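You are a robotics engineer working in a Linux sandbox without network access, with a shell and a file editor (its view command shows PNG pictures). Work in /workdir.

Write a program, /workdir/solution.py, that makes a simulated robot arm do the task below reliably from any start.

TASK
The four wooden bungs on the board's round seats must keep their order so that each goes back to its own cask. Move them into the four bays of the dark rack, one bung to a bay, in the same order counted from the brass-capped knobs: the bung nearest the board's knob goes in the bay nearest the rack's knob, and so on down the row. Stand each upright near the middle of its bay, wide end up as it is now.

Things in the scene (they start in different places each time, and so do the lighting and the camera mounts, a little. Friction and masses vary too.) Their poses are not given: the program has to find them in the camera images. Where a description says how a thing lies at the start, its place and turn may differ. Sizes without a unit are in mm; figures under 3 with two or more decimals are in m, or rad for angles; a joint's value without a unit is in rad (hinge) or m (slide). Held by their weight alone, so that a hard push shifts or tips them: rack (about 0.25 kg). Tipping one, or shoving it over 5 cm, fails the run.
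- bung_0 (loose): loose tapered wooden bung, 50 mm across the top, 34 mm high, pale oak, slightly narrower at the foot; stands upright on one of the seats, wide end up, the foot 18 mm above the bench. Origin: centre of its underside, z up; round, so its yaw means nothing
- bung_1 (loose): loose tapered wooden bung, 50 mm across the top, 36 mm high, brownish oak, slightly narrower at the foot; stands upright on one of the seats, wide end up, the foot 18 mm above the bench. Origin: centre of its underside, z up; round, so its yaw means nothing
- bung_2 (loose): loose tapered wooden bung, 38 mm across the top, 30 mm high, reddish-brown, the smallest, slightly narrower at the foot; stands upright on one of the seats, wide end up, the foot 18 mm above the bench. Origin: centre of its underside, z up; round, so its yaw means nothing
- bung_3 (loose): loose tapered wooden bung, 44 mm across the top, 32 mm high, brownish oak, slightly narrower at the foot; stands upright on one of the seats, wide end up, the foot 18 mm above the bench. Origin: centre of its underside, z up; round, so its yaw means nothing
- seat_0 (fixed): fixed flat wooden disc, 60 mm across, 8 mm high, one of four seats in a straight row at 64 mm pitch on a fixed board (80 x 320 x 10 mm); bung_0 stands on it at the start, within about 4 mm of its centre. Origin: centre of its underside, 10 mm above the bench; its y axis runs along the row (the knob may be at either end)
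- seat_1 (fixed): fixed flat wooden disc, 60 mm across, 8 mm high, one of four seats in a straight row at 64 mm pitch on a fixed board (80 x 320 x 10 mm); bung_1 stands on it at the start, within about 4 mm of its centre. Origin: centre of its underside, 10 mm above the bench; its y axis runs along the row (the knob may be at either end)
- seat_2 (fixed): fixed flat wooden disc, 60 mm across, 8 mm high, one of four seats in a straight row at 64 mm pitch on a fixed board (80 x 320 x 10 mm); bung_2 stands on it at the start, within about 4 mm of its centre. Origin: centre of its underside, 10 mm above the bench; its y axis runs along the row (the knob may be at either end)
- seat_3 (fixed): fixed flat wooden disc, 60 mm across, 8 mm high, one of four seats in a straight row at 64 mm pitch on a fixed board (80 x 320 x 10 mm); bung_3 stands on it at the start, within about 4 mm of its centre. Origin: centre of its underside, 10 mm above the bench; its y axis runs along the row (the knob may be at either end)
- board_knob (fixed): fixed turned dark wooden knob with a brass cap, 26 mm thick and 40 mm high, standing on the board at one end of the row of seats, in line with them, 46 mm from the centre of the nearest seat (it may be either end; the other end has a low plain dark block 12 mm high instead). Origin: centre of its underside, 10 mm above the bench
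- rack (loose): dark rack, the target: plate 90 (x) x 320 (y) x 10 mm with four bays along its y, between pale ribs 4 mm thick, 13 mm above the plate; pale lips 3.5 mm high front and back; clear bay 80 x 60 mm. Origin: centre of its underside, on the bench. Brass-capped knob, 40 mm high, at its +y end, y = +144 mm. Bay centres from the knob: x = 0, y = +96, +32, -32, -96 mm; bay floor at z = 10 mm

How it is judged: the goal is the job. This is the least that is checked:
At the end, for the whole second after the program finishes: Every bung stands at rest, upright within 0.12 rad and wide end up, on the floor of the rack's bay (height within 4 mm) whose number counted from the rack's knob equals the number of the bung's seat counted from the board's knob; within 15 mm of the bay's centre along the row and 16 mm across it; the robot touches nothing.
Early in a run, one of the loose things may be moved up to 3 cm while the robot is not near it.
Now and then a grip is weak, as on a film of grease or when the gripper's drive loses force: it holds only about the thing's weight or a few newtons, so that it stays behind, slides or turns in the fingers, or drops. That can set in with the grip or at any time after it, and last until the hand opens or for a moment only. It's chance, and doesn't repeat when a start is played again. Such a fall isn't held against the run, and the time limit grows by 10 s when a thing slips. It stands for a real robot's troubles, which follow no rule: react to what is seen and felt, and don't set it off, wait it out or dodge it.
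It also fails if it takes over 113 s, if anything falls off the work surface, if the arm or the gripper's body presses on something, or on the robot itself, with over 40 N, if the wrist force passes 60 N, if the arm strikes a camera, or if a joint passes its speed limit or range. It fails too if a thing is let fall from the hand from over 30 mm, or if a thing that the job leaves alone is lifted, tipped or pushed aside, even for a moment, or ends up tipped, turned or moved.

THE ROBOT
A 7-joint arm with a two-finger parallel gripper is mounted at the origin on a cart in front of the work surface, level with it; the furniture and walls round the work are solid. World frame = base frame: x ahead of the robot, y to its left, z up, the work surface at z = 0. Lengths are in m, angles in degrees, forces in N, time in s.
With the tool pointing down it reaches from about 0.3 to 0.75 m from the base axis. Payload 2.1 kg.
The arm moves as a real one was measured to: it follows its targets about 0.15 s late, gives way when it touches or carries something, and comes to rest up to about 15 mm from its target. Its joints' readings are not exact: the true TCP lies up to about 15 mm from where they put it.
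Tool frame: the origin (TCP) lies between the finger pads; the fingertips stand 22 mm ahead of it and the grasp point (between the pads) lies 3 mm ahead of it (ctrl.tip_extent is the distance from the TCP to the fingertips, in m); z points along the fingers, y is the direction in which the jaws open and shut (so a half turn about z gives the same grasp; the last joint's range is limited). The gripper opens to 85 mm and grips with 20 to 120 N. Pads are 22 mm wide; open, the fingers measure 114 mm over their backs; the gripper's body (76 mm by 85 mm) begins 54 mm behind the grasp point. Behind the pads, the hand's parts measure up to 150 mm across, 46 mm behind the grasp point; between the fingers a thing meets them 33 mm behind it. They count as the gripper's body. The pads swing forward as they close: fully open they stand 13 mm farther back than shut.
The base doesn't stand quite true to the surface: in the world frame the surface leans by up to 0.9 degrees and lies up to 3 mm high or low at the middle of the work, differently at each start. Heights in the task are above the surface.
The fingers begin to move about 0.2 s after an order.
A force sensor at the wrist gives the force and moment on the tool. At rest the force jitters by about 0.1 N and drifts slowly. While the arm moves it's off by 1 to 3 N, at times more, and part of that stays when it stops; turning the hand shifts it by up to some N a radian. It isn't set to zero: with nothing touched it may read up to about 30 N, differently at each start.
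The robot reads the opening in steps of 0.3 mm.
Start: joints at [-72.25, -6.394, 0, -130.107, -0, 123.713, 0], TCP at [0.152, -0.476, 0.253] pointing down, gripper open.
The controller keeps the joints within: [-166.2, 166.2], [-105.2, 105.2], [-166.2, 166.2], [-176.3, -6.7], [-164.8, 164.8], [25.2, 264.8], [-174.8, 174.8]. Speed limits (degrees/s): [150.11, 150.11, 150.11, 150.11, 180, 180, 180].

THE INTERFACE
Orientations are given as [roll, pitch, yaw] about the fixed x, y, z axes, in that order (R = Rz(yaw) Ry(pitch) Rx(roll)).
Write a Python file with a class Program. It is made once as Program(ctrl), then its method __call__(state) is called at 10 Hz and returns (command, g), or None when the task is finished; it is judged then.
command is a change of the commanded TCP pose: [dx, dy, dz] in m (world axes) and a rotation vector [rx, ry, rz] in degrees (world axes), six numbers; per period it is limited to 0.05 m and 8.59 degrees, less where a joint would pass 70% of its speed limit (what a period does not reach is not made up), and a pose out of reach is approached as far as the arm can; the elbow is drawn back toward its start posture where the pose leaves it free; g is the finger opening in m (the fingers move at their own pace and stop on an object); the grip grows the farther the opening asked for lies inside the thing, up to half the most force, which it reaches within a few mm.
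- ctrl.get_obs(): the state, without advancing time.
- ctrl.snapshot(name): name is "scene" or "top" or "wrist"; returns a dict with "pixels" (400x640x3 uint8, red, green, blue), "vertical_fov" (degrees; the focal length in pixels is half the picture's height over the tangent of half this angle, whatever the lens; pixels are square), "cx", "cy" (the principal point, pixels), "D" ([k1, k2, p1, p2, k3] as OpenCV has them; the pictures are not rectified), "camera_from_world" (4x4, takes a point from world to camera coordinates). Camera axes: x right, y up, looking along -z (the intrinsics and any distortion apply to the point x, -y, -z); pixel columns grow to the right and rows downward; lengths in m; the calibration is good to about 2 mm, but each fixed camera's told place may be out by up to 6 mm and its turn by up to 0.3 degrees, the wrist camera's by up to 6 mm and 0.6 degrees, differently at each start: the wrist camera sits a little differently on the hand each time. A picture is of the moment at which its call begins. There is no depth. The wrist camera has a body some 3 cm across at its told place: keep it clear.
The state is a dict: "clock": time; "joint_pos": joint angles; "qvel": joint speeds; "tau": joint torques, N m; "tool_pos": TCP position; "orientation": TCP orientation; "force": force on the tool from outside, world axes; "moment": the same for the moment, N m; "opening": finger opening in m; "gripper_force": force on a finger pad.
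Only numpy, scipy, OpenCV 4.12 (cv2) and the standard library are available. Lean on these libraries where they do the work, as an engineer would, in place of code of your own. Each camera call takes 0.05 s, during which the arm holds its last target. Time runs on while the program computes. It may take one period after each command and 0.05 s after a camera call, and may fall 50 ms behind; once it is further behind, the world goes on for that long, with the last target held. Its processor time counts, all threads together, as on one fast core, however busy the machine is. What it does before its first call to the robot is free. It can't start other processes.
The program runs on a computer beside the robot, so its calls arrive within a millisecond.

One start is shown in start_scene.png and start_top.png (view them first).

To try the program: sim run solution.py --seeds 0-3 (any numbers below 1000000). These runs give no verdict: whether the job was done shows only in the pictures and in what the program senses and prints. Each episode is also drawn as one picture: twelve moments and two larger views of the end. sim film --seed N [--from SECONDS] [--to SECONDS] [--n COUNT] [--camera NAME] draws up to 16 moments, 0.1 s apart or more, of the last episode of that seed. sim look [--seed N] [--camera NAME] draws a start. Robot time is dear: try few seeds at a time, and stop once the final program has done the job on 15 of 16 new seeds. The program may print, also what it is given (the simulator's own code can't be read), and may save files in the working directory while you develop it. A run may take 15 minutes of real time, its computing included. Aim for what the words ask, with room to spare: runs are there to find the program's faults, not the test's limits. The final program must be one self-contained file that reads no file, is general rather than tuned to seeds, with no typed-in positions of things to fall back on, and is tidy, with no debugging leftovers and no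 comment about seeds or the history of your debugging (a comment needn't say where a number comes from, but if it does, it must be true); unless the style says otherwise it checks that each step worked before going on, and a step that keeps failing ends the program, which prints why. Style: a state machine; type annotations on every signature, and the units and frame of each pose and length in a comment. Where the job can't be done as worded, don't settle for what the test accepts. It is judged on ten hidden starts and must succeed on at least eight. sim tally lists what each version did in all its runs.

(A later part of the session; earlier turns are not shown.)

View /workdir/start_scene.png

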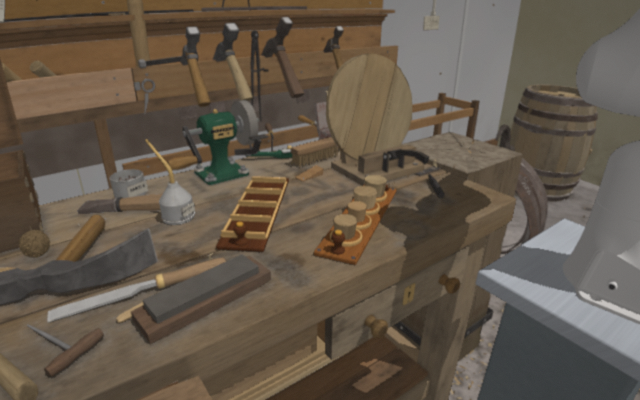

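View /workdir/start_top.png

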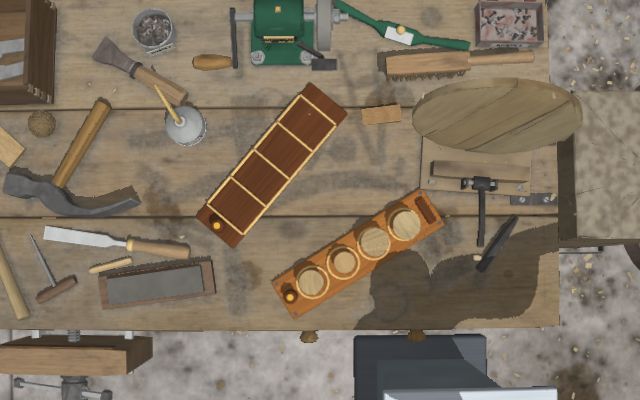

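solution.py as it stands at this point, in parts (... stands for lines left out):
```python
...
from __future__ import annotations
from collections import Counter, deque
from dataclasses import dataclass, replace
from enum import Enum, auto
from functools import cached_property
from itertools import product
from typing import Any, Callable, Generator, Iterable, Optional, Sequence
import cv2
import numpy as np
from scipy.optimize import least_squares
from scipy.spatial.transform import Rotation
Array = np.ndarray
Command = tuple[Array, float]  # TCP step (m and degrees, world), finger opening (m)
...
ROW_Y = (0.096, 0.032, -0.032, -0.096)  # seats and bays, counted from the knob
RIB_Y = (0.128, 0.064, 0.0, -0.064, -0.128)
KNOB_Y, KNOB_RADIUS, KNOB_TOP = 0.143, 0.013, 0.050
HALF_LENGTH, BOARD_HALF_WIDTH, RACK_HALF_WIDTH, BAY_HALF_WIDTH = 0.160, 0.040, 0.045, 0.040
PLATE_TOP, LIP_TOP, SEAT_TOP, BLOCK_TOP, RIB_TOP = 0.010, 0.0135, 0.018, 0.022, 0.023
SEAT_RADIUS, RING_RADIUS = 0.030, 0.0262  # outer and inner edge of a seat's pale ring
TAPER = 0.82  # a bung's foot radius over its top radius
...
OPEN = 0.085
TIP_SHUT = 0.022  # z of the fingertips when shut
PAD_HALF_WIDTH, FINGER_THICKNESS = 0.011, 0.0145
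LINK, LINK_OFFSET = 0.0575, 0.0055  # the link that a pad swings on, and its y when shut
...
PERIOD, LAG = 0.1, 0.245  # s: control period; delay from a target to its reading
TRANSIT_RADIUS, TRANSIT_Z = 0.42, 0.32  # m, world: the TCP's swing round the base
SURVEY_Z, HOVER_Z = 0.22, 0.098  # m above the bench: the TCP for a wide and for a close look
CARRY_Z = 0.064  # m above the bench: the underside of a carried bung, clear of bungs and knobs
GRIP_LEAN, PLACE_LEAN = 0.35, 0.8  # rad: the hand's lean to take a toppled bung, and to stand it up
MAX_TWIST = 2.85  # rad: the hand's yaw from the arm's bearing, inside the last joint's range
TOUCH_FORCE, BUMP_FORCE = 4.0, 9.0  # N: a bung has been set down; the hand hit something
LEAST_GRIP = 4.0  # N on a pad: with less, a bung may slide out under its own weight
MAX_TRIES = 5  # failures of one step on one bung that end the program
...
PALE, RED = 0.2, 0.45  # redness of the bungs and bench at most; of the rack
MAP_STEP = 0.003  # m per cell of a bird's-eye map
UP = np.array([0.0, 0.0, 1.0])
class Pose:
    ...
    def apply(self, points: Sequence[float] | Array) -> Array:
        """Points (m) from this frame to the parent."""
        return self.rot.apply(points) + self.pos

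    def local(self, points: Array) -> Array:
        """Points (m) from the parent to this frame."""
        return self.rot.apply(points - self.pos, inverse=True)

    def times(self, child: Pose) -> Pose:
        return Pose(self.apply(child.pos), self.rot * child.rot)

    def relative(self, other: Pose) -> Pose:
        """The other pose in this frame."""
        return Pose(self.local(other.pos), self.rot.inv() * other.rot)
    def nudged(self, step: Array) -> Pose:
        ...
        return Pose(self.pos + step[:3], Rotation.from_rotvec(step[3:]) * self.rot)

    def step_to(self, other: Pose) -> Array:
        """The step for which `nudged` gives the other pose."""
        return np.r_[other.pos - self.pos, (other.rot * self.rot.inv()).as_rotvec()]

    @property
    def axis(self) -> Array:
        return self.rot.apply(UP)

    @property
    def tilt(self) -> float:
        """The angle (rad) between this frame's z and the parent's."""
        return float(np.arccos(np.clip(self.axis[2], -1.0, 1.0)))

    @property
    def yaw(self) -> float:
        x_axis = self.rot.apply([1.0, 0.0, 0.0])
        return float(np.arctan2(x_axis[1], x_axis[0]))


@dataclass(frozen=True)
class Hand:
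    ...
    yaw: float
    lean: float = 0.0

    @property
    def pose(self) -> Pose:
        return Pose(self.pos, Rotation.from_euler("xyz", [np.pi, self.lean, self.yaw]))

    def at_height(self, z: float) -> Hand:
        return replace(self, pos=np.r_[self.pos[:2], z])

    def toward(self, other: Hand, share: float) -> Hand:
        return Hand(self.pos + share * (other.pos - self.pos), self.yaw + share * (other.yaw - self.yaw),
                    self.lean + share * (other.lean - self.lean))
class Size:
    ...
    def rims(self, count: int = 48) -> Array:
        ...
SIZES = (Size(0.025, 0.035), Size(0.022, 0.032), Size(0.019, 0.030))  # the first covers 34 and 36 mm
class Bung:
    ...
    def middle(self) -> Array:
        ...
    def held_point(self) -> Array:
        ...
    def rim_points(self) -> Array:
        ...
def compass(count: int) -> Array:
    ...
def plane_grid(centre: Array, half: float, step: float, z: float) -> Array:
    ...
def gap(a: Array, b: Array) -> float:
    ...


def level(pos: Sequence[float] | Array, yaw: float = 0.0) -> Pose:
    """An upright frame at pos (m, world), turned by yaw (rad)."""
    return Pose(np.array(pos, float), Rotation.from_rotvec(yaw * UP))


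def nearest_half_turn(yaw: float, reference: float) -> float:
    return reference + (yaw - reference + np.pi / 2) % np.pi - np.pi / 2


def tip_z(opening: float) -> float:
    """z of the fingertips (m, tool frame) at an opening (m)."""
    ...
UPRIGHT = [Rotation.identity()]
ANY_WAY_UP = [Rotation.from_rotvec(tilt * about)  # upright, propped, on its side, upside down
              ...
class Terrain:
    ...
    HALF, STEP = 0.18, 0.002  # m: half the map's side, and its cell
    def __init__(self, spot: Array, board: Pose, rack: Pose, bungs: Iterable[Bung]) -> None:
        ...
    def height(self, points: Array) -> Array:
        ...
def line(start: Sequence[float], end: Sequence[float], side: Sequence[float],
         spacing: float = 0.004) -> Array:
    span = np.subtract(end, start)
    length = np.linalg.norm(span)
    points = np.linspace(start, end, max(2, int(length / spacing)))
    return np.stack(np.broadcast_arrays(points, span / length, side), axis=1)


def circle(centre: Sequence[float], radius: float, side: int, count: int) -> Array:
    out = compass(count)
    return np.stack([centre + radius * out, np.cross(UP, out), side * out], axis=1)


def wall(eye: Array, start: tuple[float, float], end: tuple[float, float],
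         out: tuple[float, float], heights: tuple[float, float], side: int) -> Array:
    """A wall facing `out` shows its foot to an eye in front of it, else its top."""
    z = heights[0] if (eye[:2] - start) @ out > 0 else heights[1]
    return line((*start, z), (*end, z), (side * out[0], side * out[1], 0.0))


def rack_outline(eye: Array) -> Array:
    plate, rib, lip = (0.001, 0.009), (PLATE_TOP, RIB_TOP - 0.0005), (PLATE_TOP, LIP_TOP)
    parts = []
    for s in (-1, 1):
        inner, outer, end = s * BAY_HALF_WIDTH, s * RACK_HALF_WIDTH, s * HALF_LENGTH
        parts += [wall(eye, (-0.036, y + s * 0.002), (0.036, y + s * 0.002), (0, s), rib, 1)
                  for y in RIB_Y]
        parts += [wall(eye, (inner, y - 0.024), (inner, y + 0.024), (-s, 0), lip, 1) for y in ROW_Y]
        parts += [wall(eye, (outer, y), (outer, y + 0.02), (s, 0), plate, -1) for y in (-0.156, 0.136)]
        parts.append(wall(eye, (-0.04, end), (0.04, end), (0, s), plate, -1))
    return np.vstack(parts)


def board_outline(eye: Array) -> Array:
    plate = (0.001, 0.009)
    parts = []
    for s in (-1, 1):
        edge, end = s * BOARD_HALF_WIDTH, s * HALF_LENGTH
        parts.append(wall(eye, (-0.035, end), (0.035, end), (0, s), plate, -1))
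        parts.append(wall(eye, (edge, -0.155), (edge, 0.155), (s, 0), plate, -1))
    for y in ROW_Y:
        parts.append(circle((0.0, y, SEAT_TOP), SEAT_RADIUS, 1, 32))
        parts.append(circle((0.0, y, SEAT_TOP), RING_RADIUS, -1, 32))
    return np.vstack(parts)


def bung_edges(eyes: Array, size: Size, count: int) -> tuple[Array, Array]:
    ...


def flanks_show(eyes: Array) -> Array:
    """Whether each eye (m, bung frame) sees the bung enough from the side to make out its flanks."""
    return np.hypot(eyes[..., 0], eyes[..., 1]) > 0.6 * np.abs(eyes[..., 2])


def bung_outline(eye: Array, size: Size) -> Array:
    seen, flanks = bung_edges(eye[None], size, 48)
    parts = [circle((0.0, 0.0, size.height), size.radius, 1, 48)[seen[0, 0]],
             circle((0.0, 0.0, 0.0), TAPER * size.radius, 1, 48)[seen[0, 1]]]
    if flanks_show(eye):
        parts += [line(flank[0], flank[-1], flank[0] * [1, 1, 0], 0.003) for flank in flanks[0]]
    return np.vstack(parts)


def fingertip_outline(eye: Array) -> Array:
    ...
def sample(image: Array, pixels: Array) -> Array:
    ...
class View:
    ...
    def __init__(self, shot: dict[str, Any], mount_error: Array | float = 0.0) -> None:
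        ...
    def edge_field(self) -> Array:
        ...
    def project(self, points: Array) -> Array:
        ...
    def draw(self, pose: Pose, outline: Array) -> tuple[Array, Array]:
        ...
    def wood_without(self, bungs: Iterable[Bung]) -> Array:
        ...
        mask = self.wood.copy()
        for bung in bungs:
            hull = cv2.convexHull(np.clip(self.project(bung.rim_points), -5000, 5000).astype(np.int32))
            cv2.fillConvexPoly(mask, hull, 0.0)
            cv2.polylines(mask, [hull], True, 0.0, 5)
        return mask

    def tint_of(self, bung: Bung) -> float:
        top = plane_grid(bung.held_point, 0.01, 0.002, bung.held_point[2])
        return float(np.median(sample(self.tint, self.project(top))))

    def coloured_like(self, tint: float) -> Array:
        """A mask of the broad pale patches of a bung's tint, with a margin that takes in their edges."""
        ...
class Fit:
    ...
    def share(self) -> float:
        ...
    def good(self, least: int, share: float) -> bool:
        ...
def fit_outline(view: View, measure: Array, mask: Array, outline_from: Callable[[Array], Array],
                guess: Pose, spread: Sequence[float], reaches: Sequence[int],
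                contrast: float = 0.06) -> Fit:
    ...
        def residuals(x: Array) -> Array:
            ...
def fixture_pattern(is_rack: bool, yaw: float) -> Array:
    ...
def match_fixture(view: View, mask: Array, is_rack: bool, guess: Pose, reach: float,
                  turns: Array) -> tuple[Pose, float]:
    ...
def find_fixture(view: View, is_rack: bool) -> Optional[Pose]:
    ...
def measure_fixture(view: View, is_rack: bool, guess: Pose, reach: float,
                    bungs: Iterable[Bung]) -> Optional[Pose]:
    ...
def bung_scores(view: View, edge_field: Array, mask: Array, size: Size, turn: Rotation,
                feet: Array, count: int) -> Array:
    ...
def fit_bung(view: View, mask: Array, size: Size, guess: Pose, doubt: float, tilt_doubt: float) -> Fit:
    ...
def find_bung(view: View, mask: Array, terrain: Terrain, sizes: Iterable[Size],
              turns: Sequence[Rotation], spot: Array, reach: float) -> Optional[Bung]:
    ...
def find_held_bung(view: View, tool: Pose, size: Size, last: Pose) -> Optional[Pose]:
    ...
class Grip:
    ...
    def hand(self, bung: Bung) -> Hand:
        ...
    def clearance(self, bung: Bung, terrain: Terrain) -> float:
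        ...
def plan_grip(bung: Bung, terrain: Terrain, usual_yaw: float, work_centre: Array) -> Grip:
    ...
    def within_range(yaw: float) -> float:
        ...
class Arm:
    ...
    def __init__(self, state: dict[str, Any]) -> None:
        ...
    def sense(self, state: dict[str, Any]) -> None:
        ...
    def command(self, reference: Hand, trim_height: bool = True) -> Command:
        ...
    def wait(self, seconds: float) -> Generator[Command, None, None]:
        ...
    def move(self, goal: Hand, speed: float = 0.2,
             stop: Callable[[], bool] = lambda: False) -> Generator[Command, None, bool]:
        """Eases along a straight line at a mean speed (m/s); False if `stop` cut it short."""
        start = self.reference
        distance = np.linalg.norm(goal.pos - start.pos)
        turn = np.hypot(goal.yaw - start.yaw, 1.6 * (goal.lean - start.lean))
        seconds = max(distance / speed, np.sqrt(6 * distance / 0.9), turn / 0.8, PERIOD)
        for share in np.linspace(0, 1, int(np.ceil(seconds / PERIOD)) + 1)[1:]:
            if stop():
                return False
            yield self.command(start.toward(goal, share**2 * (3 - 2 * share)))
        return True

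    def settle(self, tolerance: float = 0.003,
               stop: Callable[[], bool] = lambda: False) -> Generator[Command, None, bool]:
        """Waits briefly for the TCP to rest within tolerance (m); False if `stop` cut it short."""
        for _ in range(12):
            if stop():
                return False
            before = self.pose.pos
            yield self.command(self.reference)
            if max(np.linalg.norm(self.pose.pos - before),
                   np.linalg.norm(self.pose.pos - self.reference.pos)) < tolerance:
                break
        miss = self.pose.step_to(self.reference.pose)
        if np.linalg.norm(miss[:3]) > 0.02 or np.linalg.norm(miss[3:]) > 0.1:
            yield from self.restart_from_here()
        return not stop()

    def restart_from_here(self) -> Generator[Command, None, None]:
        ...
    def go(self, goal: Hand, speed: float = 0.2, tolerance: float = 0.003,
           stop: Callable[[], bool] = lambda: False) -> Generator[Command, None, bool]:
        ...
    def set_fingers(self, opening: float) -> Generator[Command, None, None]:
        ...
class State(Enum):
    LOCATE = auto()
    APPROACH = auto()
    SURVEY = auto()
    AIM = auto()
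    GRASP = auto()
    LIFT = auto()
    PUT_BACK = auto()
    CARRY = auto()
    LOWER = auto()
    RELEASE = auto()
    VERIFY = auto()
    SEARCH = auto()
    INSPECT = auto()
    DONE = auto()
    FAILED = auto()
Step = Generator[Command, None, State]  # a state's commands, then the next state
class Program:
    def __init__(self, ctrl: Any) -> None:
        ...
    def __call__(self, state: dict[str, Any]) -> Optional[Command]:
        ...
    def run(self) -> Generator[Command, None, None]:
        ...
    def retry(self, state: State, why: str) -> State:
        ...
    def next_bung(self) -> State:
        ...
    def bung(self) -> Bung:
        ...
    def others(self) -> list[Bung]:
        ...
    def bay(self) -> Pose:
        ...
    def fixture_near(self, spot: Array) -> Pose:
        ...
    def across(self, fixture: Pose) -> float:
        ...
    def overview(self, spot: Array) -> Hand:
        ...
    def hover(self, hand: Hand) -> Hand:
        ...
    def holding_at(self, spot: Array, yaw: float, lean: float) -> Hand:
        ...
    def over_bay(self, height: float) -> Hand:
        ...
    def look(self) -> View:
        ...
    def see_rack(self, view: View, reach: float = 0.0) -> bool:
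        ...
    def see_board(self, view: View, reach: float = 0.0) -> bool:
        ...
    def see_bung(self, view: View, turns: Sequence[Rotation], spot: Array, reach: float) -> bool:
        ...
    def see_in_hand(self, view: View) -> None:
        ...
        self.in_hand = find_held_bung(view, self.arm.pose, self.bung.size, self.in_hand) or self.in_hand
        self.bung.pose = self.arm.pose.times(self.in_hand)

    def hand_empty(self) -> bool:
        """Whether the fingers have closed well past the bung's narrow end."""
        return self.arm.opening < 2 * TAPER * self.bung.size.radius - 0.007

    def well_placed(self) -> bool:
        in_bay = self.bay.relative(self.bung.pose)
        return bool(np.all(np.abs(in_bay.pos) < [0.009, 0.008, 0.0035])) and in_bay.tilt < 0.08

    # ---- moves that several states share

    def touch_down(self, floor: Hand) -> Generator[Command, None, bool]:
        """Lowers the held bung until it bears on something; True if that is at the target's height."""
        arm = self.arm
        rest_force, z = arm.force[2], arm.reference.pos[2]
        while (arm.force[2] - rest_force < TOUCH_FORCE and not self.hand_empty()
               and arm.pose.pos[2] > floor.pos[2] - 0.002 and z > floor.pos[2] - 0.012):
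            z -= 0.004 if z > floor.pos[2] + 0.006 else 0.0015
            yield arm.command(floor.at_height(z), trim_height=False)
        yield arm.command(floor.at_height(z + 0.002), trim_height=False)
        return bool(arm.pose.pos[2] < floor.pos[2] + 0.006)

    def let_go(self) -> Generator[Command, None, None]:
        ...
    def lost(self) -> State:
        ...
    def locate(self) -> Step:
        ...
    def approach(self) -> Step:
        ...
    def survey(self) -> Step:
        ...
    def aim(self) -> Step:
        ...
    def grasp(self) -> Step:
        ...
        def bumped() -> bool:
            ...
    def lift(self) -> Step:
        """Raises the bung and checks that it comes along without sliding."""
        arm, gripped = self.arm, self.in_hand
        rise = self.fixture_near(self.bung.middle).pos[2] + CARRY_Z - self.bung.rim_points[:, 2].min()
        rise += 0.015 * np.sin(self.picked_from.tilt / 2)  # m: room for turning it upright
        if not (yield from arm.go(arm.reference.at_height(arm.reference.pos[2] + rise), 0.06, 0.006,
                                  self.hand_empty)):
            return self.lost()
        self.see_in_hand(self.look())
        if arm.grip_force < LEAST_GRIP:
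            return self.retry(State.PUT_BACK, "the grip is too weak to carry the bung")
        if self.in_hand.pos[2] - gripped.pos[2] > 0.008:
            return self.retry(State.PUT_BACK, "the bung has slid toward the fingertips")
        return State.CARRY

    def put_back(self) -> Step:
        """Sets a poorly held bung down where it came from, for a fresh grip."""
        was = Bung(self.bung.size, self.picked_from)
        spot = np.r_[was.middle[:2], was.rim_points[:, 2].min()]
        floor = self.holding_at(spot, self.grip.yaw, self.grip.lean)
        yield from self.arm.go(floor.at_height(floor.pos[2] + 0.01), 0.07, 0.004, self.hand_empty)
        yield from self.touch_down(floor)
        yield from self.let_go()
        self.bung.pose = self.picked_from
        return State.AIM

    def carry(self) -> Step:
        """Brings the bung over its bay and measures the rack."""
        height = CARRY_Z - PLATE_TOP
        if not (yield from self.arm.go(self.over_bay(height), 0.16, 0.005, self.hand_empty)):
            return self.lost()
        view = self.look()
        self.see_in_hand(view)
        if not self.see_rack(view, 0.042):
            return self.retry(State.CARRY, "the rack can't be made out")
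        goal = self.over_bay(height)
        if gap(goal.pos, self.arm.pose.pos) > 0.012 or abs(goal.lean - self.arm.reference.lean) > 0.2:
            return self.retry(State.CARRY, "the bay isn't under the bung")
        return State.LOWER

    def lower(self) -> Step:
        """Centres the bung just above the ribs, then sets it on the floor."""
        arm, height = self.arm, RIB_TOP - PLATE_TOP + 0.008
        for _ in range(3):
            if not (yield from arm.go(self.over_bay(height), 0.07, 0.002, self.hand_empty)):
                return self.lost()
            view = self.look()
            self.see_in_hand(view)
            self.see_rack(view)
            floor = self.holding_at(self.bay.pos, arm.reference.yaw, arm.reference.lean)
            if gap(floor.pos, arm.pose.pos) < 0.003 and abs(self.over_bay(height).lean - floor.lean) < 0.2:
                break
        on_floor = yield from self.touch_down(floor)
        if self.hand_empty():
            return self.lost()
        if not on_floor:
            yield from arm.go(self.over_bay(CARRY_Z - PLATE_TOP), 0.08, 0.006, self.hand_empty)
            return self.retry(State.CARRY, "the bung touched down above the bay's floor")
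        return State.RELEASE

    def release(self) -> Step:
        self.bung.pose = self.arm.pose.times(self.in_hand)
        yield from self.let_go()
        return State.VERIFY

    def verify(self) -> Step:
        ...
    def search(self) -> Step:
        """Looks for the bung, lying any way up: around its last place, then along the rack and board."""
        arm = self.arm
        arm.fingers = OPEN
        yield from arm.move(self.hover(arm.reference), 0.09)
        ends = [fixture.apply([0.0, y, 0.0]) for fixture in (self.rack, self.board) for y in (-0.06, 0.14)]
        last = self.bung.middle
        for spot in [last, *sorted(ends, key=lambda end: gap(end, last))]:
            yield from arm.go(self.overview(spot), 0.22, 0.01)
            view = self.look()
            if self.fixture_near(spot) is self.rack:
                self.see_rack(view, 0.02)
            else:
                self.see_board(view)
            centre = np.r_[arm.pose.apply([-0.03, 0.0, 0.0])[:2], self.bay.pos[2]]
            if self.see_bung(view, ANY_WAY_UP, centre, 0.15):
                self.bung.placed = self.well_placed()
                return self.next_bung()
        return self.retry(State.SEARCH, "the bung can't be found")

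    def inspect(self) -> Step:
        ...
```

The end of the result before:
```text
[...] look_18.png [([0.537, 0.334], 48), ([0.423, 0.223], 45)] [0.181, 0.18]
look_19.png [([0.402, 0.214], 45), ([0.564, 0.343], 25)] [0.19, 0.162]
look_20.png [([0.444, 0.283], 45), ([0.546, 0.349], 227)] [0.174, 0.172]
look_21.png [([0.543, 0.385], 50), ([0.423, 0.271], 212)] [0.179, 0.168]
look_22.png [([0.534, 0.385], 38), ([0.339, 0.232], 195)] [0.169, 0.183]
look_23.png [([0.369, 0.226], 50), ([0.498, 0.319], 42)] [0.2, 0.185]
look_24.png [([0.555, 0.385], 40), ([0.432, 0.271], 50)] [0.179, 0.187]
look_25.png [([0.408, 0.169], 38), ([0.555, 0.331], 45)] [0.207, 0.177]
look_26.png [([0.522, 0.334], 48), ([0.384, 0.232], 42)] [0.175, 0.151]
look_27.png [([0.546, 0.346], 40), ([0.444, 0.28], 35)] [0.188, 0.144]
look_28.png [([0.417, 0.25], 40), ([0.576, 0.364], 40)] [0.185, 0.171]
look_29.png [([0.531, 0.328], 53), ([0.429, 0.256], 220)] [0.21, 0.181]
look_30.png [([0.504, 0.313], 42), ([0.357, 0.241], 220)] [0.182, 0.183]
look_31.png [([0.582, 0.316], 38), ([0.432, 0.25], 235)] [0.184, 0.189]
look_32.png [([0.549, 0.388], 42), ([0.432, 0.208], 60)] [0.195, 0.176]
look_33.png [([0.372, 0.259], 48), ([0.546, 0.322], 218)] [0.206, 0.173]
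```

```bash
cd /workdir; python3 - <<'E'
s=open('solution.py').read()
def rep(a,b,n=1):
    global s
    assert s.count(a)==n,(a,s.count(a)); s=s.replace(a,b)
def doc(sig_end,text,ind=4):
    rep(sig_end+"\n",sig_end+"\n"+" "*ind+'"""'+text+'"""\n')
doc("def times(self, child: Pose) -> Pose:","A pose given in this frame, in the parent.",8)
doc("    def axis(self) -> Array:","This frame's z in the parent.",8)
doc("    def yaw(self) -> float:","The heading (rad) of this frame's x in the parent.",8)
doc("def at_height(self, z: float) -> Hand:","The same target at z (m, world).",8)
doc("def nearest_half_turn(yaw: float, reference: float) -> float:","The yaw (rad), give or take half turns, that lies nearest the reference (rad).")
doc("spacing: float = 0.004) -> Array:","A straight edge from start to end (m), sampled at a spacing (m).")
doc("side: int, count: int) -> Array:","A level circle (m); the measure rises outward if side is 1, inward if it is -1.")
doc("def rack_outline(eye: Array) -> Array:","Where the rack's dark plate ends or meets its ribs and lips; m, fixture frame.")
doc("def board_outline(eye: Array) -> Array:","The board's edges and the seats' rings; m, fixture frame.")
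doc("def bung_outline(eye: Array, size: Size) -> Array:","The rims and flanks that the eye sees; m, bung frame.")
doc("def tint_of(self, bung: Bung) -> float:","The tint of an upright bung's top.",8)
doc("def well_placed(self) -> bool:","Whether the bung stands upright on its bay's floor, near the middle (m, fixture axes).",8)
doc("def release(self) -> Step:","Leaves the bung on the bay's floor.",8)
rep('''stop: Callable[[], bool] = lambda: False) -> Generator[Command, None, bool]:
        return (yield''','''stop: Callable[[], bool] = lambda: False) -> Generator[Command, None, bool]:
        """Moves at a mean speed (m/s), then settles within tolerance (m)."""
        return (yield''')
rep('"""A wall facing `out` shows its foot to an eye in front of it, else its top."""','"""A wall facing `out` shows its foot to an eye in front of it, else its top (heights, m)."""')
rep("""        height = CARRY_Z - PLATE_TOP
""","""        # m above the bay's floor; higher after a failed look, to see more of the rack
        height = CARRY_Z - PLATE_TOP + 0.01 * self.failures[State.CARRY, self.index]
""")
rep("RIB_TOP - PLATE_TOP + 0.008\n","RIB_TOP - PLATE_TOP + 0.008  # m above the bay's floor\n")
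rep("""        rise = self.fixture_near""","""        # m, world z
        rise = self.fixture_near""")
rep("rest_force, z = arm.force[2], arm.reference.pos[2]\n","rest_force, z = arm.force[2], arm.reference.pos[2]  # N and m, world\n")
rep("was.rim_points[:, 2].min()]\n","was.rim_points[:, 2].min()]  # m, world\n")
rep("self.bay.pos[2]]\n","self.bay.pos[2]]  # m, world: mid-picture\n")
rep("        last = self.bung.middle\n","        last = self.bung.middle  # m, world, as are the ends\n")
open('solution.py','w').write(s)
E
sed -n 348,600p solution.py
```

```bash
cd /workdir; sed -n 600,885p solution.py
```

```text
def sample(image: Array, pixels: Array) -> Array:
    """The image at an (a, b, 2) array of places (px); zero outside it."""
    return cv2.remap(image, pixels.astype(np.float32), None, cv2.INTER_LINEAR)


class View:
    """One picture and its camera; mount_error (m, camera frame) corrects the told place."""

    def __init__(self, shot: dict[str, Any], mount_error: Array | float = 0.0) -> None:
        self.rgb = shot["pixels"].astype(np.float32)
        self.focal = self.rgb.shape[0] / 2 / np.tan(np.radians(shot["vertical_fov"]) / 2)  # px
        self.centre = np.array([shot["cx"], shot["cy"]])  # px
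        self.lens = np.asarray(shot["D"], float)
        camera_from_world = np.diag([1.0, -1.0, -1.0, 1.0]) @ shot["camera_from_world"]
        self.turn = camera_from_world[:3, :3]
        self.shift = camera_from_world[:3, 3] + mount_error
        self.eye = -self.turn.T @ self.shift  # m, world
        red, green, blue = cv2.split(np.log(cv2.GaussianBlur(self.rgb, (0, 0), 0.7) + 4))
        self.light, self.redness, self.warmth = green, red - green, red - blue
        self.tint = cv2.GaussianBlur(self.warmth - 2 * self.redness, (0, 0), 1.0)
        # 1 where the picture shows wood, 0 on the grey and black of the hand
        self.wood = cv2.erode(((self.warmth > 0.06) & (red > np.log(44))).astype(np.float32), np.ones((3, 3)))
        # channels weighed so that a step of 0.06 is a faint edge in any of them
        self.colour = np.dstack([self.redness, 0.5 * self.warmth, 0.45 * self.light, 1.5 * self.tint])

    @cached_property
    def edge_field(self) -> Array:
        """Per pixel, the edge strength (0 to 1) times cosine and sine of twice its normal's angle."""
        dx, dy = (cv2.Sobel(self.colour, cv2.CV_32F, *order, scale=3 / 8) for order in ((1, 0), (0, 1)))
        field = np.dstack([np.sum(dx * dx - dy * dy, axis=2), np.sum(2 * dx * dy, axis=2)])
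        return field / (np.linalg.norm(field, axis=2, keepdims=True) + 0.08**2) * self.wood[..., None]

    def project(self, points: Array) -> Array:
        """Places (px) of points (m, world), in an array of any shape."""
        seen = points @ self.turn.T + self.shift
        x, y = np.moveaxis(seen[..., :2] / np.maximum(seen[..., 2:], 1e-3), -1, 0)
        k1, k2, p1, p2, k3 = self.lens
        r2 = np.minimum(x * x + y * y, 2.0)
        radial = 1 + r2 * (k1 + r2 * (k2 + r2 * k3))
        bent = np.stack([x * radial + 2 * p1 * x * y + p2 * (r2 + 2 * x * x),
                         y * radial + 2 * p2 * x * y + p1 * (r2 + 2 * y * y)], axis=-1)
        return self.centre + self.focal * bent

    def draw(self, pose: Pose, outline: Array) -> tuple[Array, Array]:
        """An outline's places (px) and unit normals in the picture."""
        points = pose.apply(outline[:, 0])
        pixels = self.project(points)
        along, side = (self.project(points + 1e-4 * pose.rot.apply(outline[:, k])) - pixels for k in (1, 2))
        normals = along[:, ::-1] * [1, -1] / (np.linalg.norm(along, axis=1, keepdims=True) + 1e-12)
        return pixels, normals * np.sign(np.sum(normals * side, axis=1, keepdims=True))

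    def wood_without(self, bungs: Iterable[Bung]) -> Array:
        """The wood mask less what these bungs hide."""
        mask = self.wood.copy()
        for bung in bungs:
            hull = cv2.convexHull(np.clip(self.project(bung.rim_points), -5000, 5000).astype(np.int32))
            cv2.fillConvexPoly(mask, hull, 0.0)
            cv2.polylines(mask, [hull], True, 0.0, 5)
        return mask

    def tint_of(self, bung: Bung) -> float:
        """The tint of an upright bung's top."""
        top = plane_grid(bung.held_point, 0.01, 0.002, bung.held_point[2])
        return float(np.median(sample(self.tint, self.project(top))))

    def coloured_like(self, tint: float) -> Array:
        """A mask of the broad pale patches of a bung's tint, with a margin that takes in their edges."""
        alike = ((self.tint > tint - 0.022) & (self.redness < PALE + 0.03)).astype(np.float32)
        disc = cv2.getStructuringElement(cv2.MORPH_ELLIPSE, (11, 11))
        return cv2.dilate(cv2.morphologyEx(cv2.medianBlur(alike, 5), cv2.MORPH_OPEN, disc), disc)


@dataclass(frozen=True)
class Fit:
    pose: Pose  # world
    agreeing: int  # outline samples that lie on an edge of the picture
    visible: int

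    @property
    def share(self) -> float:
        return self.agreeing / max(self.visible, 1)

    def good(self, least: int, share: float) -> bool:
        return self.agreeing >= least and self.share >= share


def fit_outline(view: View, measure: Array, mask: Array, outline_from: Callable[[Array], Array],
                guess: Pose, spread: Sequence[float], reaches: Sequence[int],
                contrast: float = 0.06) -> Fit:
    """Pulls an outline onto the edges of `measure`, searching each of `reaches` (px) in turn.

    An edge is a rise of a one-channel measure, or any change of a measure with several.
    spread is the doubt about the guess: x, y, z (m) and turns about them (rad), world axes.
    """
    spread = np.asarray(spread)
    state = np.zeros(6)  # in units of the spread
    for reach in reaches:
        pose = guess.nudged(state * spread)
        outline = outline_from(pose.local(view.eye))
        pixels, normals = view.draw(pose, outline)
        offsets = np.arange(-reach - 1.5, reach + 1.6, 0.5)
        probes = pixels[:, None] + normals[:, None] * offsets[:, None]
        profile, clear = sample(measure, probes), sample(mask, probes) > 0.99
        rise = profile[:, 6:] - profile[:, :-6]
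        rise = np.maximum(rise, 0) if measure.ndim == 2 else np.linalg.norm(rise, axis=2)
        rise *= clear[:, 6:] & clear[:, :-6]
        visible = clear[:, np.abs(offsets) <= 1.5].all(axis=1)
        offsets = offsets[3:-3]
        peak = np.argmax(rise * (1 - 0.5 * (offsets / reach)**2), axis=1)
        weight = rise**3 * (np.abs(offsets - offsets[peak, None]) <= 1.5)
        found = weight @ offsets / (weight.sum(axis=1) + 1e-12)
        hit = visible & (rise[np.arange(len(peak)), peak] > contrast)
        if hit.sum() < 8:
            return Fit(guess, 0, int(visible.sum()))
        points, normals, targets = outline[hit, 0], normals[hit], (pixels + normals * found[:, None])[hit]
        scale = max(0.6, reach / 5)

        def residuals(x: Array) -> Array:
            miss = np.sum((view.project(guess.nudged(x * spread).apply(points)) - targets) * normals, axis=1)
            return np.r_[np.sign(miss) * scale * np.sqrt(np.log1p((miss / scale)**2)), x]

        state = least_squares(residuals, state, method="lm", ftol=1e-3, max_nfev=60).x
    return Fit(guess.nudged(state * spread), int(np.sum(hit & (np.abs(found) < 1.3))), int(visible.sum()))


def fixture_pattern(is_rack: bool, yaw: float) -> Array:
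    """A zero-mean bird's-eye kernel: positive on the red plate, negative on and around it where pale."""
    cells = plane_grid(np.zeros(2), 0.18, MAP_STEP, 0.0)
    x, y, _ = np.moveaxis(np.abs(cells @ level(np.zeros(3), yaw).rot.as_matrix()), -1, 0)
    half_width = RACK_HALF_WIDTH if is_rack else BOARD_HALF_WIDTH
    plate = (x < half_width) & (y < HALF_LENGTH)
    around = (x < half_width + 0.014) & (y < HALF_LENGTH + 0.012) & ~plate
    if is_rack:
        to_rib = np.abs(y[..., None] - RIB_Y).min(axis=-1)
        pale = plate & (y < RIB_Y[0] + 0.002) & ((x > BAY_HALF_WIDTH) | (to_rib < 0.003))
        red = plate & ~pale
    else:
        to_seat = np.hypot(x, np.abs(y[..., None] - ROW_Y).min(axis=-1))
        pale, red = to_seat < 0.022, plate & (to_seat > SEAT_RADIUS)
    return (red / red.sum() - 0.5 * around / around.sum() - 0.5 * pale / pale.sum()).astype(np.float32)


def match_fixture(view: View, mask: Array, is_rack: bool, guess: Pose, reach: float,
                  turns: Array) -> tuple[Pose, float]:
    """The best pose (world) within reach (m) and `turns` (rad) of the guess, and its score."""
    cells = plane_grid(guess.pos, reach + 0.18, MAP_STEP, guess.pos[2] + SEAT_TOP)
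    pixels = view.project(cells)
    bird = (np.clip(sample(view.redness, pixels), PALE, RED) - (PALE + RED) / 2) * sample(mask, pixels)
    best_pose, best_score = guess, -np.inf
    for yaw in guess.yaw + turns:
        kernel = fixture_pattern(is_rack, yaw)
        border = len(kernel) // 2
        centres = cells[border:-border, border:-border]
        scores = cv2.matchTemplate(bird, kernel, cv2.TM_CCORR)
        scores -= 0.01 * np.sum((centres - guess.pos)[..., :2]**2, axis=-1) / reach**2
        _, score, _, (column, row) = cv2.minMaxLoc(scores)
        if score > best_score:
            best_pose, best_score = level([*centres[row, column, :2], guess.pos[2]], yaw), score
    return best_pose, best_score


def find_fixture(view: View, is_rack: bool) -> Optional[Pose]:
    """The rack's or board's pose (world) in a top view, with +y toward its brass cap."""
    pose, score = match_fixture(view, view.wood, is_rack, level([*view.eye[:2], 0.0]), 0.24,
                                np.radians(np.arange(0, 180, 2.5)))
    yellowness = cv2.blur(view.rgb[..., 1] - view.rgb[..., 2], (3, 3))
    brass = []
    for end in (KNOB_Y, -KNOB_Y):
        patch = sample(yellowness, view.project(plane_grid(pose.apply([0, end, 0]), 0.016, 0.002, KNOB_TOP)))
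        brass.append(patch[4:-4, 4:-4].max() - np.percentile(patch, 25))
    if score < 0.08 or max(brass) < 1.4 * min(brass):
        return None
    return level(pose.pos, pose.yaw + np.pi * int(np.argmax(brass)))


def measure_fixture(view: View, is_rack: bool, guess: Pose, reach: float,
                    bungs: Iterable[Bung]) -> Optional[Pose]:
    """The rack's or board's pose (world) in a wrist view, within reach (m) of the guess."""
    mask = view.wood_without(bungs)
    start = level(guess.pos, guess.yaw)
    if reach > 0:
        start, _ = match_fixture(view, mask, is_rack, start, reach, np.radians(np.arange(-15, 16, 3)))
    fit = fit_outline(view, view.redness, mask, rack_outline if is_rack else board_outline, start,
                      (0.01, 0.01, 0.01, 0.012, 0.012, 0.05), (16, 9, 5, 3, 3))
    return fit.pose if fit.good(50, 0.55) else None


def bung_scores(view: View, edge_field: Array, mask: Array, size: Size, turn: Rotation,
                feet: Array, count: int) -> Array:
    """How well a bung so turned fits the picture at each of the feet (m, world): the share of its
    outline that lies along edges, less the share of its inside that is not evenly pale."""
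    matrix, number = turn.as_matrix(), len(feet)
    eyes = (view.eye - feet) @ matrix
    seen, flanks = bung_edges(eyes, size, count)
    rims = view.project(feet[:, None, None] + size.rims(count) @ matrix.T)
    flanks = view.project(feet[:, None, None] + flanks @ matrix.T)
    pixels = np.concatenate([rims, flanks], axis=2).reshape(number, -1, 2)
    along = np.concatenate([(np.roll(rims, 1, axis=2) - np.roll(rims, -1, axis=2)) / 2,
                            np.gradient(flanks, axis=2)], axis=2).reshape(number, -1, 2)
    counted = np.concatenate([seen, np.broadcast_to(flanks_show(eyes)[:, None, None], flanks.shape[:3])],
                             axis=2).reshape(number, -1)
    u, v, field = along[..., 0], along[..., 1], sample(edge_field, pixels)
    length = np.hypot(u, v) + 1e-6  # px of outline that each sample stands for
    agreement = (field[..., 0] * (v * v - u * u) - field[..., 1] * 2 * u * v) / length**2 * sample(mask, pixels)
    middle = rims.mean(axis=(1, 2))[:, None]
    halves = [counted * length * ((pixels - middle) @ way > 0) for way in compass(6)[:, :2]]
    shares = [np.sum(agreement * half, axis=1) / (half.sum(axis=1) + 1e-6) for half in halves]
    on_edges = (np.mean(shares, axis=0) + np.min(shares, axis=0)) / 2  # the worst half weighs most
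    spokes = rims[:, :, ::2].reshape(number, -1, 2) - middle
    inside = middle + np.concatenate([0.87 * spokes, 0.6 * spokes], axis=1)
    redness = sample(view.redness, inside)
    own = np.minimum(np.median(redness, axis=1, keepdims=True), PALE)
    foreign = np.maximum(np.clip((redness - own - 0.035) / 0.05, 0, 1), 0.5 * (1 - sample(mask, inside)))
    return on_edges - 1.5 * foreign.mean(axis=1)


def fit_bung(view: View, mask: Array, size: Size, guess: Pose, doubt: float, tilt_doubt: float) -> Fit:
    """Refines a bung's pose (world) that is off by about doubt (m) and tilt_doubt (rad)."""
    reach = doubt * view.focal / np.linalg.norm(guess.pos - view.eye)  # px
    return fit_outline(view, view.colour, mask, lambda eye: bung_outline(eye, size), guess,
                       (doubt, doubt, 0.6 * doubt) + (tilt_doubt,) * 3,
                       (round(1.5 * reach) + 2, round(0.7 * reach) + 2, 3, 3), 0.04)


def find_bung(view: View, mask: Array, terrain: Terrain, sizes: Iterable[Size],
              turns: Sequence[Rotation], spot: Array, reach: float) -> Optional[Bung]:
    """The best bung that rests on the terrain within reach (m) of the spot (m, world)."""
    step = 0.002 if reach < 0.05 else 0.003  # m
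    places = plane_grid(spot, reach, step, 0.0)
    middles = places + (terrain.height(places)[..., None] + 0.02) * UP
    places = places[(np.linalg.norm((places - spot)[..., :2], axis=2) <= reach)
                    & (sample(cv2.blur(mask, (25, 25)), view.project(middles)) > 0.75)]
    if not len(places):
        return None
    blurred = cv2.GaussianBlur(view.edge_field, (0, 0), 0.5 * step * view.focal / (view.eye[2] - spot[2]))
    rough = []
    for size, turn in product(sizes, turns):
        feet = places - turn.apply(size.height / 2 * UP) * [1, 1, 0]
        underside = turn.apply(size.rims(16).reshape(-1, 3) * [0.8, 0.8, 1.0])
        sink = underside[:, 2].min() - turn.apply(size.rims(16).reshape(-1, 3))[:, 2].min()
        feet[:, 2] = np.max(terrain.height(feet[:, None] + underside) - underside[:, 2], axis=1) + sink
        scores = bung_scores(view, blurred, mask, size, turn, feet, 24)
        for _ in range(2):
            best = scores.argmax()
            rough.append((scores[best], size, Pose(feet[best], turn)))
            scores[np.linalg.norm(feet - feet[best], axis=1) < 0.005] = -np.inf
    best_bung, best_score = None, 0.4
    for _, size, guess in sorted(rough, key=lambda entry: -entry[0])[:12]:
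        fit = fit_bung(view, mask, size, guess, step, 0.02 if turns is UPRIGHT else 0.12)
        score = bung_scores(view, view.edge_field, mask, size, fit.pose.rot, fit.pose.pos[None], 48)[0]
        if score > best_score:
            best_bung, best_score = Bung(size, fit.pose), score
    return best_bung
```

```text
    return best_bung


def find_held_bung(view: View, tool: Pose, size: Size, last: Pose) -> Optional[Pose]:
    """The held bung's pose in the tool frame. The pads centre it and square it to themselves,
    but since its last pose there it may have slid between them or swung about the jaws' axis."""
    unmoved = fit_bung(view, view.wood, size, tool.times(last), 0.002, 0.02)
    if unmoved.good(24, 0.8):
        return tool.relative(unmoved.pose)
    top = last.apply(size.height * UP) * [1, 0, 1]
    slides = np.array(list(product(np.arange(-0.006, 0.007, 0.002), [0.0], np.arange(-0.008, 0.025, 0.002))))
    blurred = cv2.GaussianBlur(view.edge_field, (0, 0), 2.0)
    rough = []
    for swing in np.arange(-0.6, 0.61, 0.15):
        turn = Rotation.from_rotvec([0.0, np.arctan2(last.axis[0], last.axis[2]) + swing, 0.0])
        feet = tool.apply(top + slides - turn.apply(size.height * UP))
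        scores = bung_scores(view, blurred, view.wood, size, tool.rot * turn, feet, 48)
        rough.append((scores.max(), Pose(feet[scores.argmax()], tool.rot * turn)))
    fits = [fit_bung(view, view.wood, size, guess, 0.002, 0.06)
            for _, guess in sorted(rough, key=lambda entry: -entry[0])[:3]]
    moved = max(fits, key=lambda fit: fit.share)
    if moved.good(24, max(0.7, unmoved.share + 0.1)):
        return tool.relative(moved.pose)
    return tool.relative(unmoved.pose) if unmoved.good(24, 0.6) else None


# ---------------------------------------------------------------- grips

@dataclass(frozen=True)
class Grip:
    """A way to take a bung: the hand's yaw and lean (rad), how far the fingertips reach past the
    gripped point (m), and the opening (m) with which they go down."""
    yaw: float
    lean: float
    depth: float
    opening: float

    def hand(self, bung: Bung) -> Hand:
        """The TCP's target."""
        ahead = Hand(bung.held_point, self.yaw, self.lean).pose.axis
        return Hand(bung.held_point + ahead * (self.depth - tip_z(2 * bung.size.radius)), self.yaw, self.lean)

    def clearance(self, bung: Bung, terrain: Terrain) -> float:
        """The least height (m) of the fingertips, and a margin round them, above the terrain."""
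        sweep = np.linspace(bung.size.radius, self.opening / 2 + FINGER_THICKNESS + 0.003, 12)
        tips = self.hand(bung).pose.apply([(x, side * y, tip_z(2 * bung.size.radius))
                                           for x in np.linspace(-0.013, 0.013, 7)
                                           for y in sweep for side in (-1, 1)])
        return float(np.min(tips[:, 2] - terrain.height(tips)))


def plan_grip(bung: Bung, terrain: Terrain, usual_yaw: float, work_centre: Array) -> Grip:
    """The deepest, widest grip near the usual yaw (rad) that keeps the fingers clear.

    The hand leans only toward the work's centre (m, world), since tall things may stand around it.
    """
    tilt, axis = bung.pose.tilt, bung.pose.axis
    bearing = np.arctan2(bung.pose.pos[1], bung.pose.pos[0])
    inward = np.arctan2(*(work_centre - bung.pose.pos)[1::-1])
    toward = np.arctan2(axis[1], axis[0])  # the wide end

    def within_range(yaw: float) -> float:
        return bearing + np.clip((yaw - bearing + np.pi) % (2 * np.pi) - np.pi, -MAX_TWIST, MAX_TWIST)

    if tilt < 0.25:
        turns = [(usual_yaw + turn, 0.0) for turn in np.radians(range(-90, 90, 15))]
    elif tilt < 0.55:  # propped on an edge: it will stand up if set down with a slight lean either way
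        turns = [(nearest_half_turn(toward, usual_yaw), 0.0)]
    elif tilt < np.pi - 0.25:
        turns = [(within_range(toward), GRIP_LEAN if np.cos(toward - inward) > 0.2 else 0.0)]
    else:  # upside down: the first pass lays it on its side
        turns = [(within_range(inward + turn), GRIP_LEAN) for turn in np.radians(range(-90, 91, 15))]
    depths = [0.013, 0.009, 0.005]  # m; a shallow grip keeps a leaning hand and its camera high
    if tilt < 0.55:
        depths += [bung.size.height - 0.009, 0.017]
    grips = [Grip(yaw, lean, depth, 2 * bung.size.radius + spare)
             for (yaw, lean), depth, spare in product(turns, depths, (0.030, 0.016))]
    return min(grips, key=lambda grip: 20 * max(0.0, 0.004 - grip.clearance(bung, terrain))
               - grip.depth - 0.5 * grip.opening + 0.008 * abs(grip.yaw - usual_yaw))


# ---------------------------------------------------------------- the arm

class Arm:
    """Follows a reference pose of the TCP, trimming away the arm's sag and friction."""

    def __init__(self, state: dict[str, Any]) -> None:
        self.sense(state)
        self.reference = Hand(self.pose.pos, self.pose.yaw)
        self.sent = self.pose  # world: the sum of the commands
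        self.trim = np.zeros(6)  # m and rad, world: sent pose less reference
        self.trail = deque([(self.clock, self.pose)], maxlen=6)  # recent references
        self.fingers = OPEN  # m, the opening asked for

    def sense(self, state: dict[str, Any]) -> None:
        self.clock = float(state["clock"])
        self.pose = Pose(np.array(state["tool_pos"]),
                         Rotation.from_euler("xyz", state["orientation"], degrees=True))
        self.force = np.array(state["force"])  # N, world
        self.opening = float(state["opening"])  # m
        self.grip_force = float(state["gripper_force"])  # N

    def command(self, reference: Hand, trim_height: bool = True) -> Command:
        """One period's command toward the reference (world)."""
        times = [time for time, _ in self.trail]
        errors = np.array([self.pose.step_to(pose) for _, pose in self.trail])
        error = np.array([np.interp(self.clock - LAG, times, column) for column in errors.T])
        error[2] *= trim_height
        moved = np.linalg.norm((errors[-1] - errors[0])[:3])  # m, over the trail
        self.trim += error * np.where(np.arange(6) < 3, 0.25 if moved < 0.04 else 0.08, 0.15)
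        self.trim = np.clip(self.trim, *np.outer([-1, 1], [0.018] * 3 + [0.06] * 3))
        self.reference = reference
        self.trail.append((self.clock, reference.pose))
        target = reference.pose.nudged(self.trim)
        step, self.sent = self.sent.step_to(target), target
        return np.r_[step[:3], np.degrees(step[3:])], self.fingers

    def wait(self, seconds: float) -> Generator[Command, None, None]:
        for _ in range(round(seconds / PERIOD)):
            yield self.command(self.reference, trim_height=False)

    def move(self, goal: Hand, speed: float = 0.2,
             stop: Callable[[], bool] = lambda: False) -> Generator[Command, None, bool]:
        """Eases along a straight line at a mean speed (m/s); False if `stop` cut it short."""
        start = self.reference
        distance = np.linalg.norm(goal.pos - start.pos)
        turn = np.hypot(goal.yaw - start.yaw, 1.6 * (goal.lean - start.lean))
        seconds = max(distance / speed, np.sqrt(6 * distance / 0.9), turn / 0.8, PERIOD)
        for share in np.linspace(0, 1, int(np.ceil(seconds / PERIOD)) + 1)[1:]:
            if stop():
                return False
            yield self.command(start.toward(goal, share**2 * (3 - 2 * share)))
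        return True

    def settle(self, tolerance: float = 0.003,
               stop: Callable[[], bool] = lambda: False) -> Generator[Command, None, bool]:
        """Waits briefly for the TCP to rest within tolerance (m); False if `stop` cut it short."""
        for _ in range(12):
            if stop():
                return False
            before = self.pose.pos
            yield self.command(self.reference)
            if max(np.linalg.norm(self.pose.pos - before),
                   np.linalg.norm(self.pose.pos - self.reference.pos)) < tolerance:
                break
        miss = self.pose.step_to(self.reference.pose)
        if np.linalg.norm(miss[:3]) > 0.02 or np.linalg.norm(miss[3:]) > 0.1:
            yield from self.restart_from_here()
        return not stop()

    def restart_from_here(self) -> Generator[Command, None, None]:
        """The controller drops what the arm can't reach, so the sum of commands is begun anew."""
        _, lean, yaw = self.pose.rot.as_euler("xyz")
        self.reference = Hand(self.pose.pos, nearest_half_turn(yaw, self.reference.yaw), lean)
        self.sent, self.trim = self.pose, np.zeros(6)
        self.trail.clear()
        self.trail.append((self.clock, self.pose))
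        yield self.command(self.reference)

    def go(self, goal: Hand, speed: float = 0.2, tolerance: float = 0.003,
           stop: Callable[[], bool] = lambda: False) -> Generator[Command, None, bool]:
        """Moves at a mean speed (m/s), then settles within tolerance (m)."""
        return (yield from self.move(goal, speed, stop)) and (yield from self.settle(tolerance, stop))

    def set_fingers(self, opening: float) -> Generator[Command, None, None]:
        """Asks for an opening (m) and waits until the fingers have stopped."""
        self.fingers = opening
        yield from self.wait(0.4)
        for _ in range(10):
            before = self.opening
            yield from self.wait(PERIOD)
            if abs(self.opening - before) < 0.0005:
                break


# ---------------------------------------------------------------- the state machine

class State(Enum):
    LOCATE = auto()
    APPROACH = auto()
    SURVEY = auto()
    AIM = auto()
    GRASP = auto()
    LIFT = auto()
    PUT_BACK = auto()
    CARRY = auto()
    LOWER = auto()
    RELEASE = auto()
    VERIFY = auto()
    SEARCH = auto()
    INSPECT = auto()
    DONE = auto()
    FAILED = auto()


Step = Generator[Command, None, State]  # a state's commands, then the next state


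class Program:
    def __init__(self, ctrl: Any) -> None:
        self.ctrl = ctrl
        self.arm = Arm(ctrl.get_obs())
        self.home_yaw = self.arm.pose.yaw  # rad, world
        self.mount_error = np.zeros(3)  # m, wrist camera frame
        self.board = self.rack = level(np.zeros(3))  # world; set by LOCATE
        self.bungs: list[Bung] = []  # by seat, counted from the board's knob; set by SURVEY
        self.tint = 0.0  # of the bungs in the wrist camera; set by SURVEY
        self.index = 0  # the bung being worked on
        self.grip = Grip(self.home_yaw, 0.0, 0.0, OPEN)  # how it is taken; set by AIM
        self.picked_from = level(np.zeros(3))  # its pose in the world when gripped; set by GRASP
        self.in_hand = level(np.zeros(3))  # its pose in the tool frame while held; set by GRASP
        self.failures: Counter[tuple[State, int]] = Counter()
        self.state = State.LOCATE
        self.commands = self.run()

    def __call__(self, state: dict[str, Any]) -> Optional[Command]:
        self.arm.sense(state)
        return next(self.commands, None)

    def run(self) -> Generator[Command, None, None]:
        steps: dict[State, Callable[[], Step]] = {
            State.LOCATE: self.locate, State.APPROACH: self.approach, State.SURVEY: self.survey,
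            State.AIM: self.aim, State.GRASP: self.grasp,
            State.LIFT: self.lift, State.PUT_BACK: self.put_back, State.CARRY: self.carry,
            State.LOWER: self.lower, State.RELEASE: self.release, State.VERIFY: self.verify,
            State.SEARCH: self.search, State.INSPECT: self.inspect}
        while self.state in steps:
            self.state = yield from steps[self.state]()

    def retry(self, state: State, why: str) -> State:
        """Counts a failure of the present step and goes on in `state`, or gives up."""
        self.failures[self.state, self.index] += 1
        giving_up = self.failures[self.state, self.index] >= MAX_TRIES
        print(f"{self.arm.clock:.1f} s, {self.state.name}, bung {self.index + 1}: {why}"
              + ("; giving up" if giving_up else ""))
        return State.FAILED if giving_up else state

    def next_bung(self) -> State:
        """Turns to the first bung from the knob that isn't placed yet."""
        for self.index, bung in enumerate(self.bungs):
            if not bung.placed:
                return State.AIM
        return State.INSPECT

    # ---- places

    @property
    def bung(self) -> Bung:
        return self.bungs[self.index]

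    @property
    def others(self) -> list[Bung]:
        return self.bungs[:self.index] + self.bungs[self.index + 1:]

    @property
    def bay(self) -> Pose:
        """The middle of the floor of the present bung's bay, world."""
        return Pose(self.rack.apply([0.0, ROW_Y[self.index], PLATE_TOP]), self.rack.rot)

    def fixture_near(self, spot: Array) -> Pose:
        """The board or rack, whichever's row passes nearer the spot (m, world)."""
        return min(self.board, self.rack, key=lambda fixture: abs(fixture.local(spot)[0]))

    def across(self, fixture: Pose) -> float:
        """The hand's yaw (rad, world) with the jaws across a fixture's row."""
        return nearest_half_turn(fixture.yaw + np.pi / 2, self.home_yaw)

    def overview(self, spot: Array) -> Hand:
        """Where the wrist camera sees a fixture's length around the spot (m, world)."""
        fixture = self.fixture_near(spot)
        yaw = self.across(fixture)
        return Hand(level(spot, yaw).apply([0.02, 0.0, 0.0]), yaw).at_height(fixture.pos[2] + SURVEY_Z)

    def hover(self, hand: Hand) -> Hand:
        """The same target, raised clear of the bungs and knobs."""
        return hand.at_height(self.fixture_near(hand.pos).pos[2] + HOVER_Z)

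    def holding_at(self, spot: Array, yaw: float, lean: float) -> Hand:
        """The target that has the held bung over the spot (m, world), its lowest point level with it."""
        held = Bung(self.bung.size, Hand(np.zeros(3), yaw, lean).pose.times(self.in_hand))
        centre = held.pose.pos if held.pose.tilt < 0.35 else held.middle
        return Hand(spot - [*centre[:2], held.rim_points[:, 2].min()], yaw, lean)

    def over_bay(self, height: float) -> Hand:
        """The target with the held bung at a height (m) over its bay's floor, as upright as it can be."""
        pitch = np.arctan2(self.in_hand.axis[0], -self.in_hand.axis[2])  # rad, with the hand vertical
```

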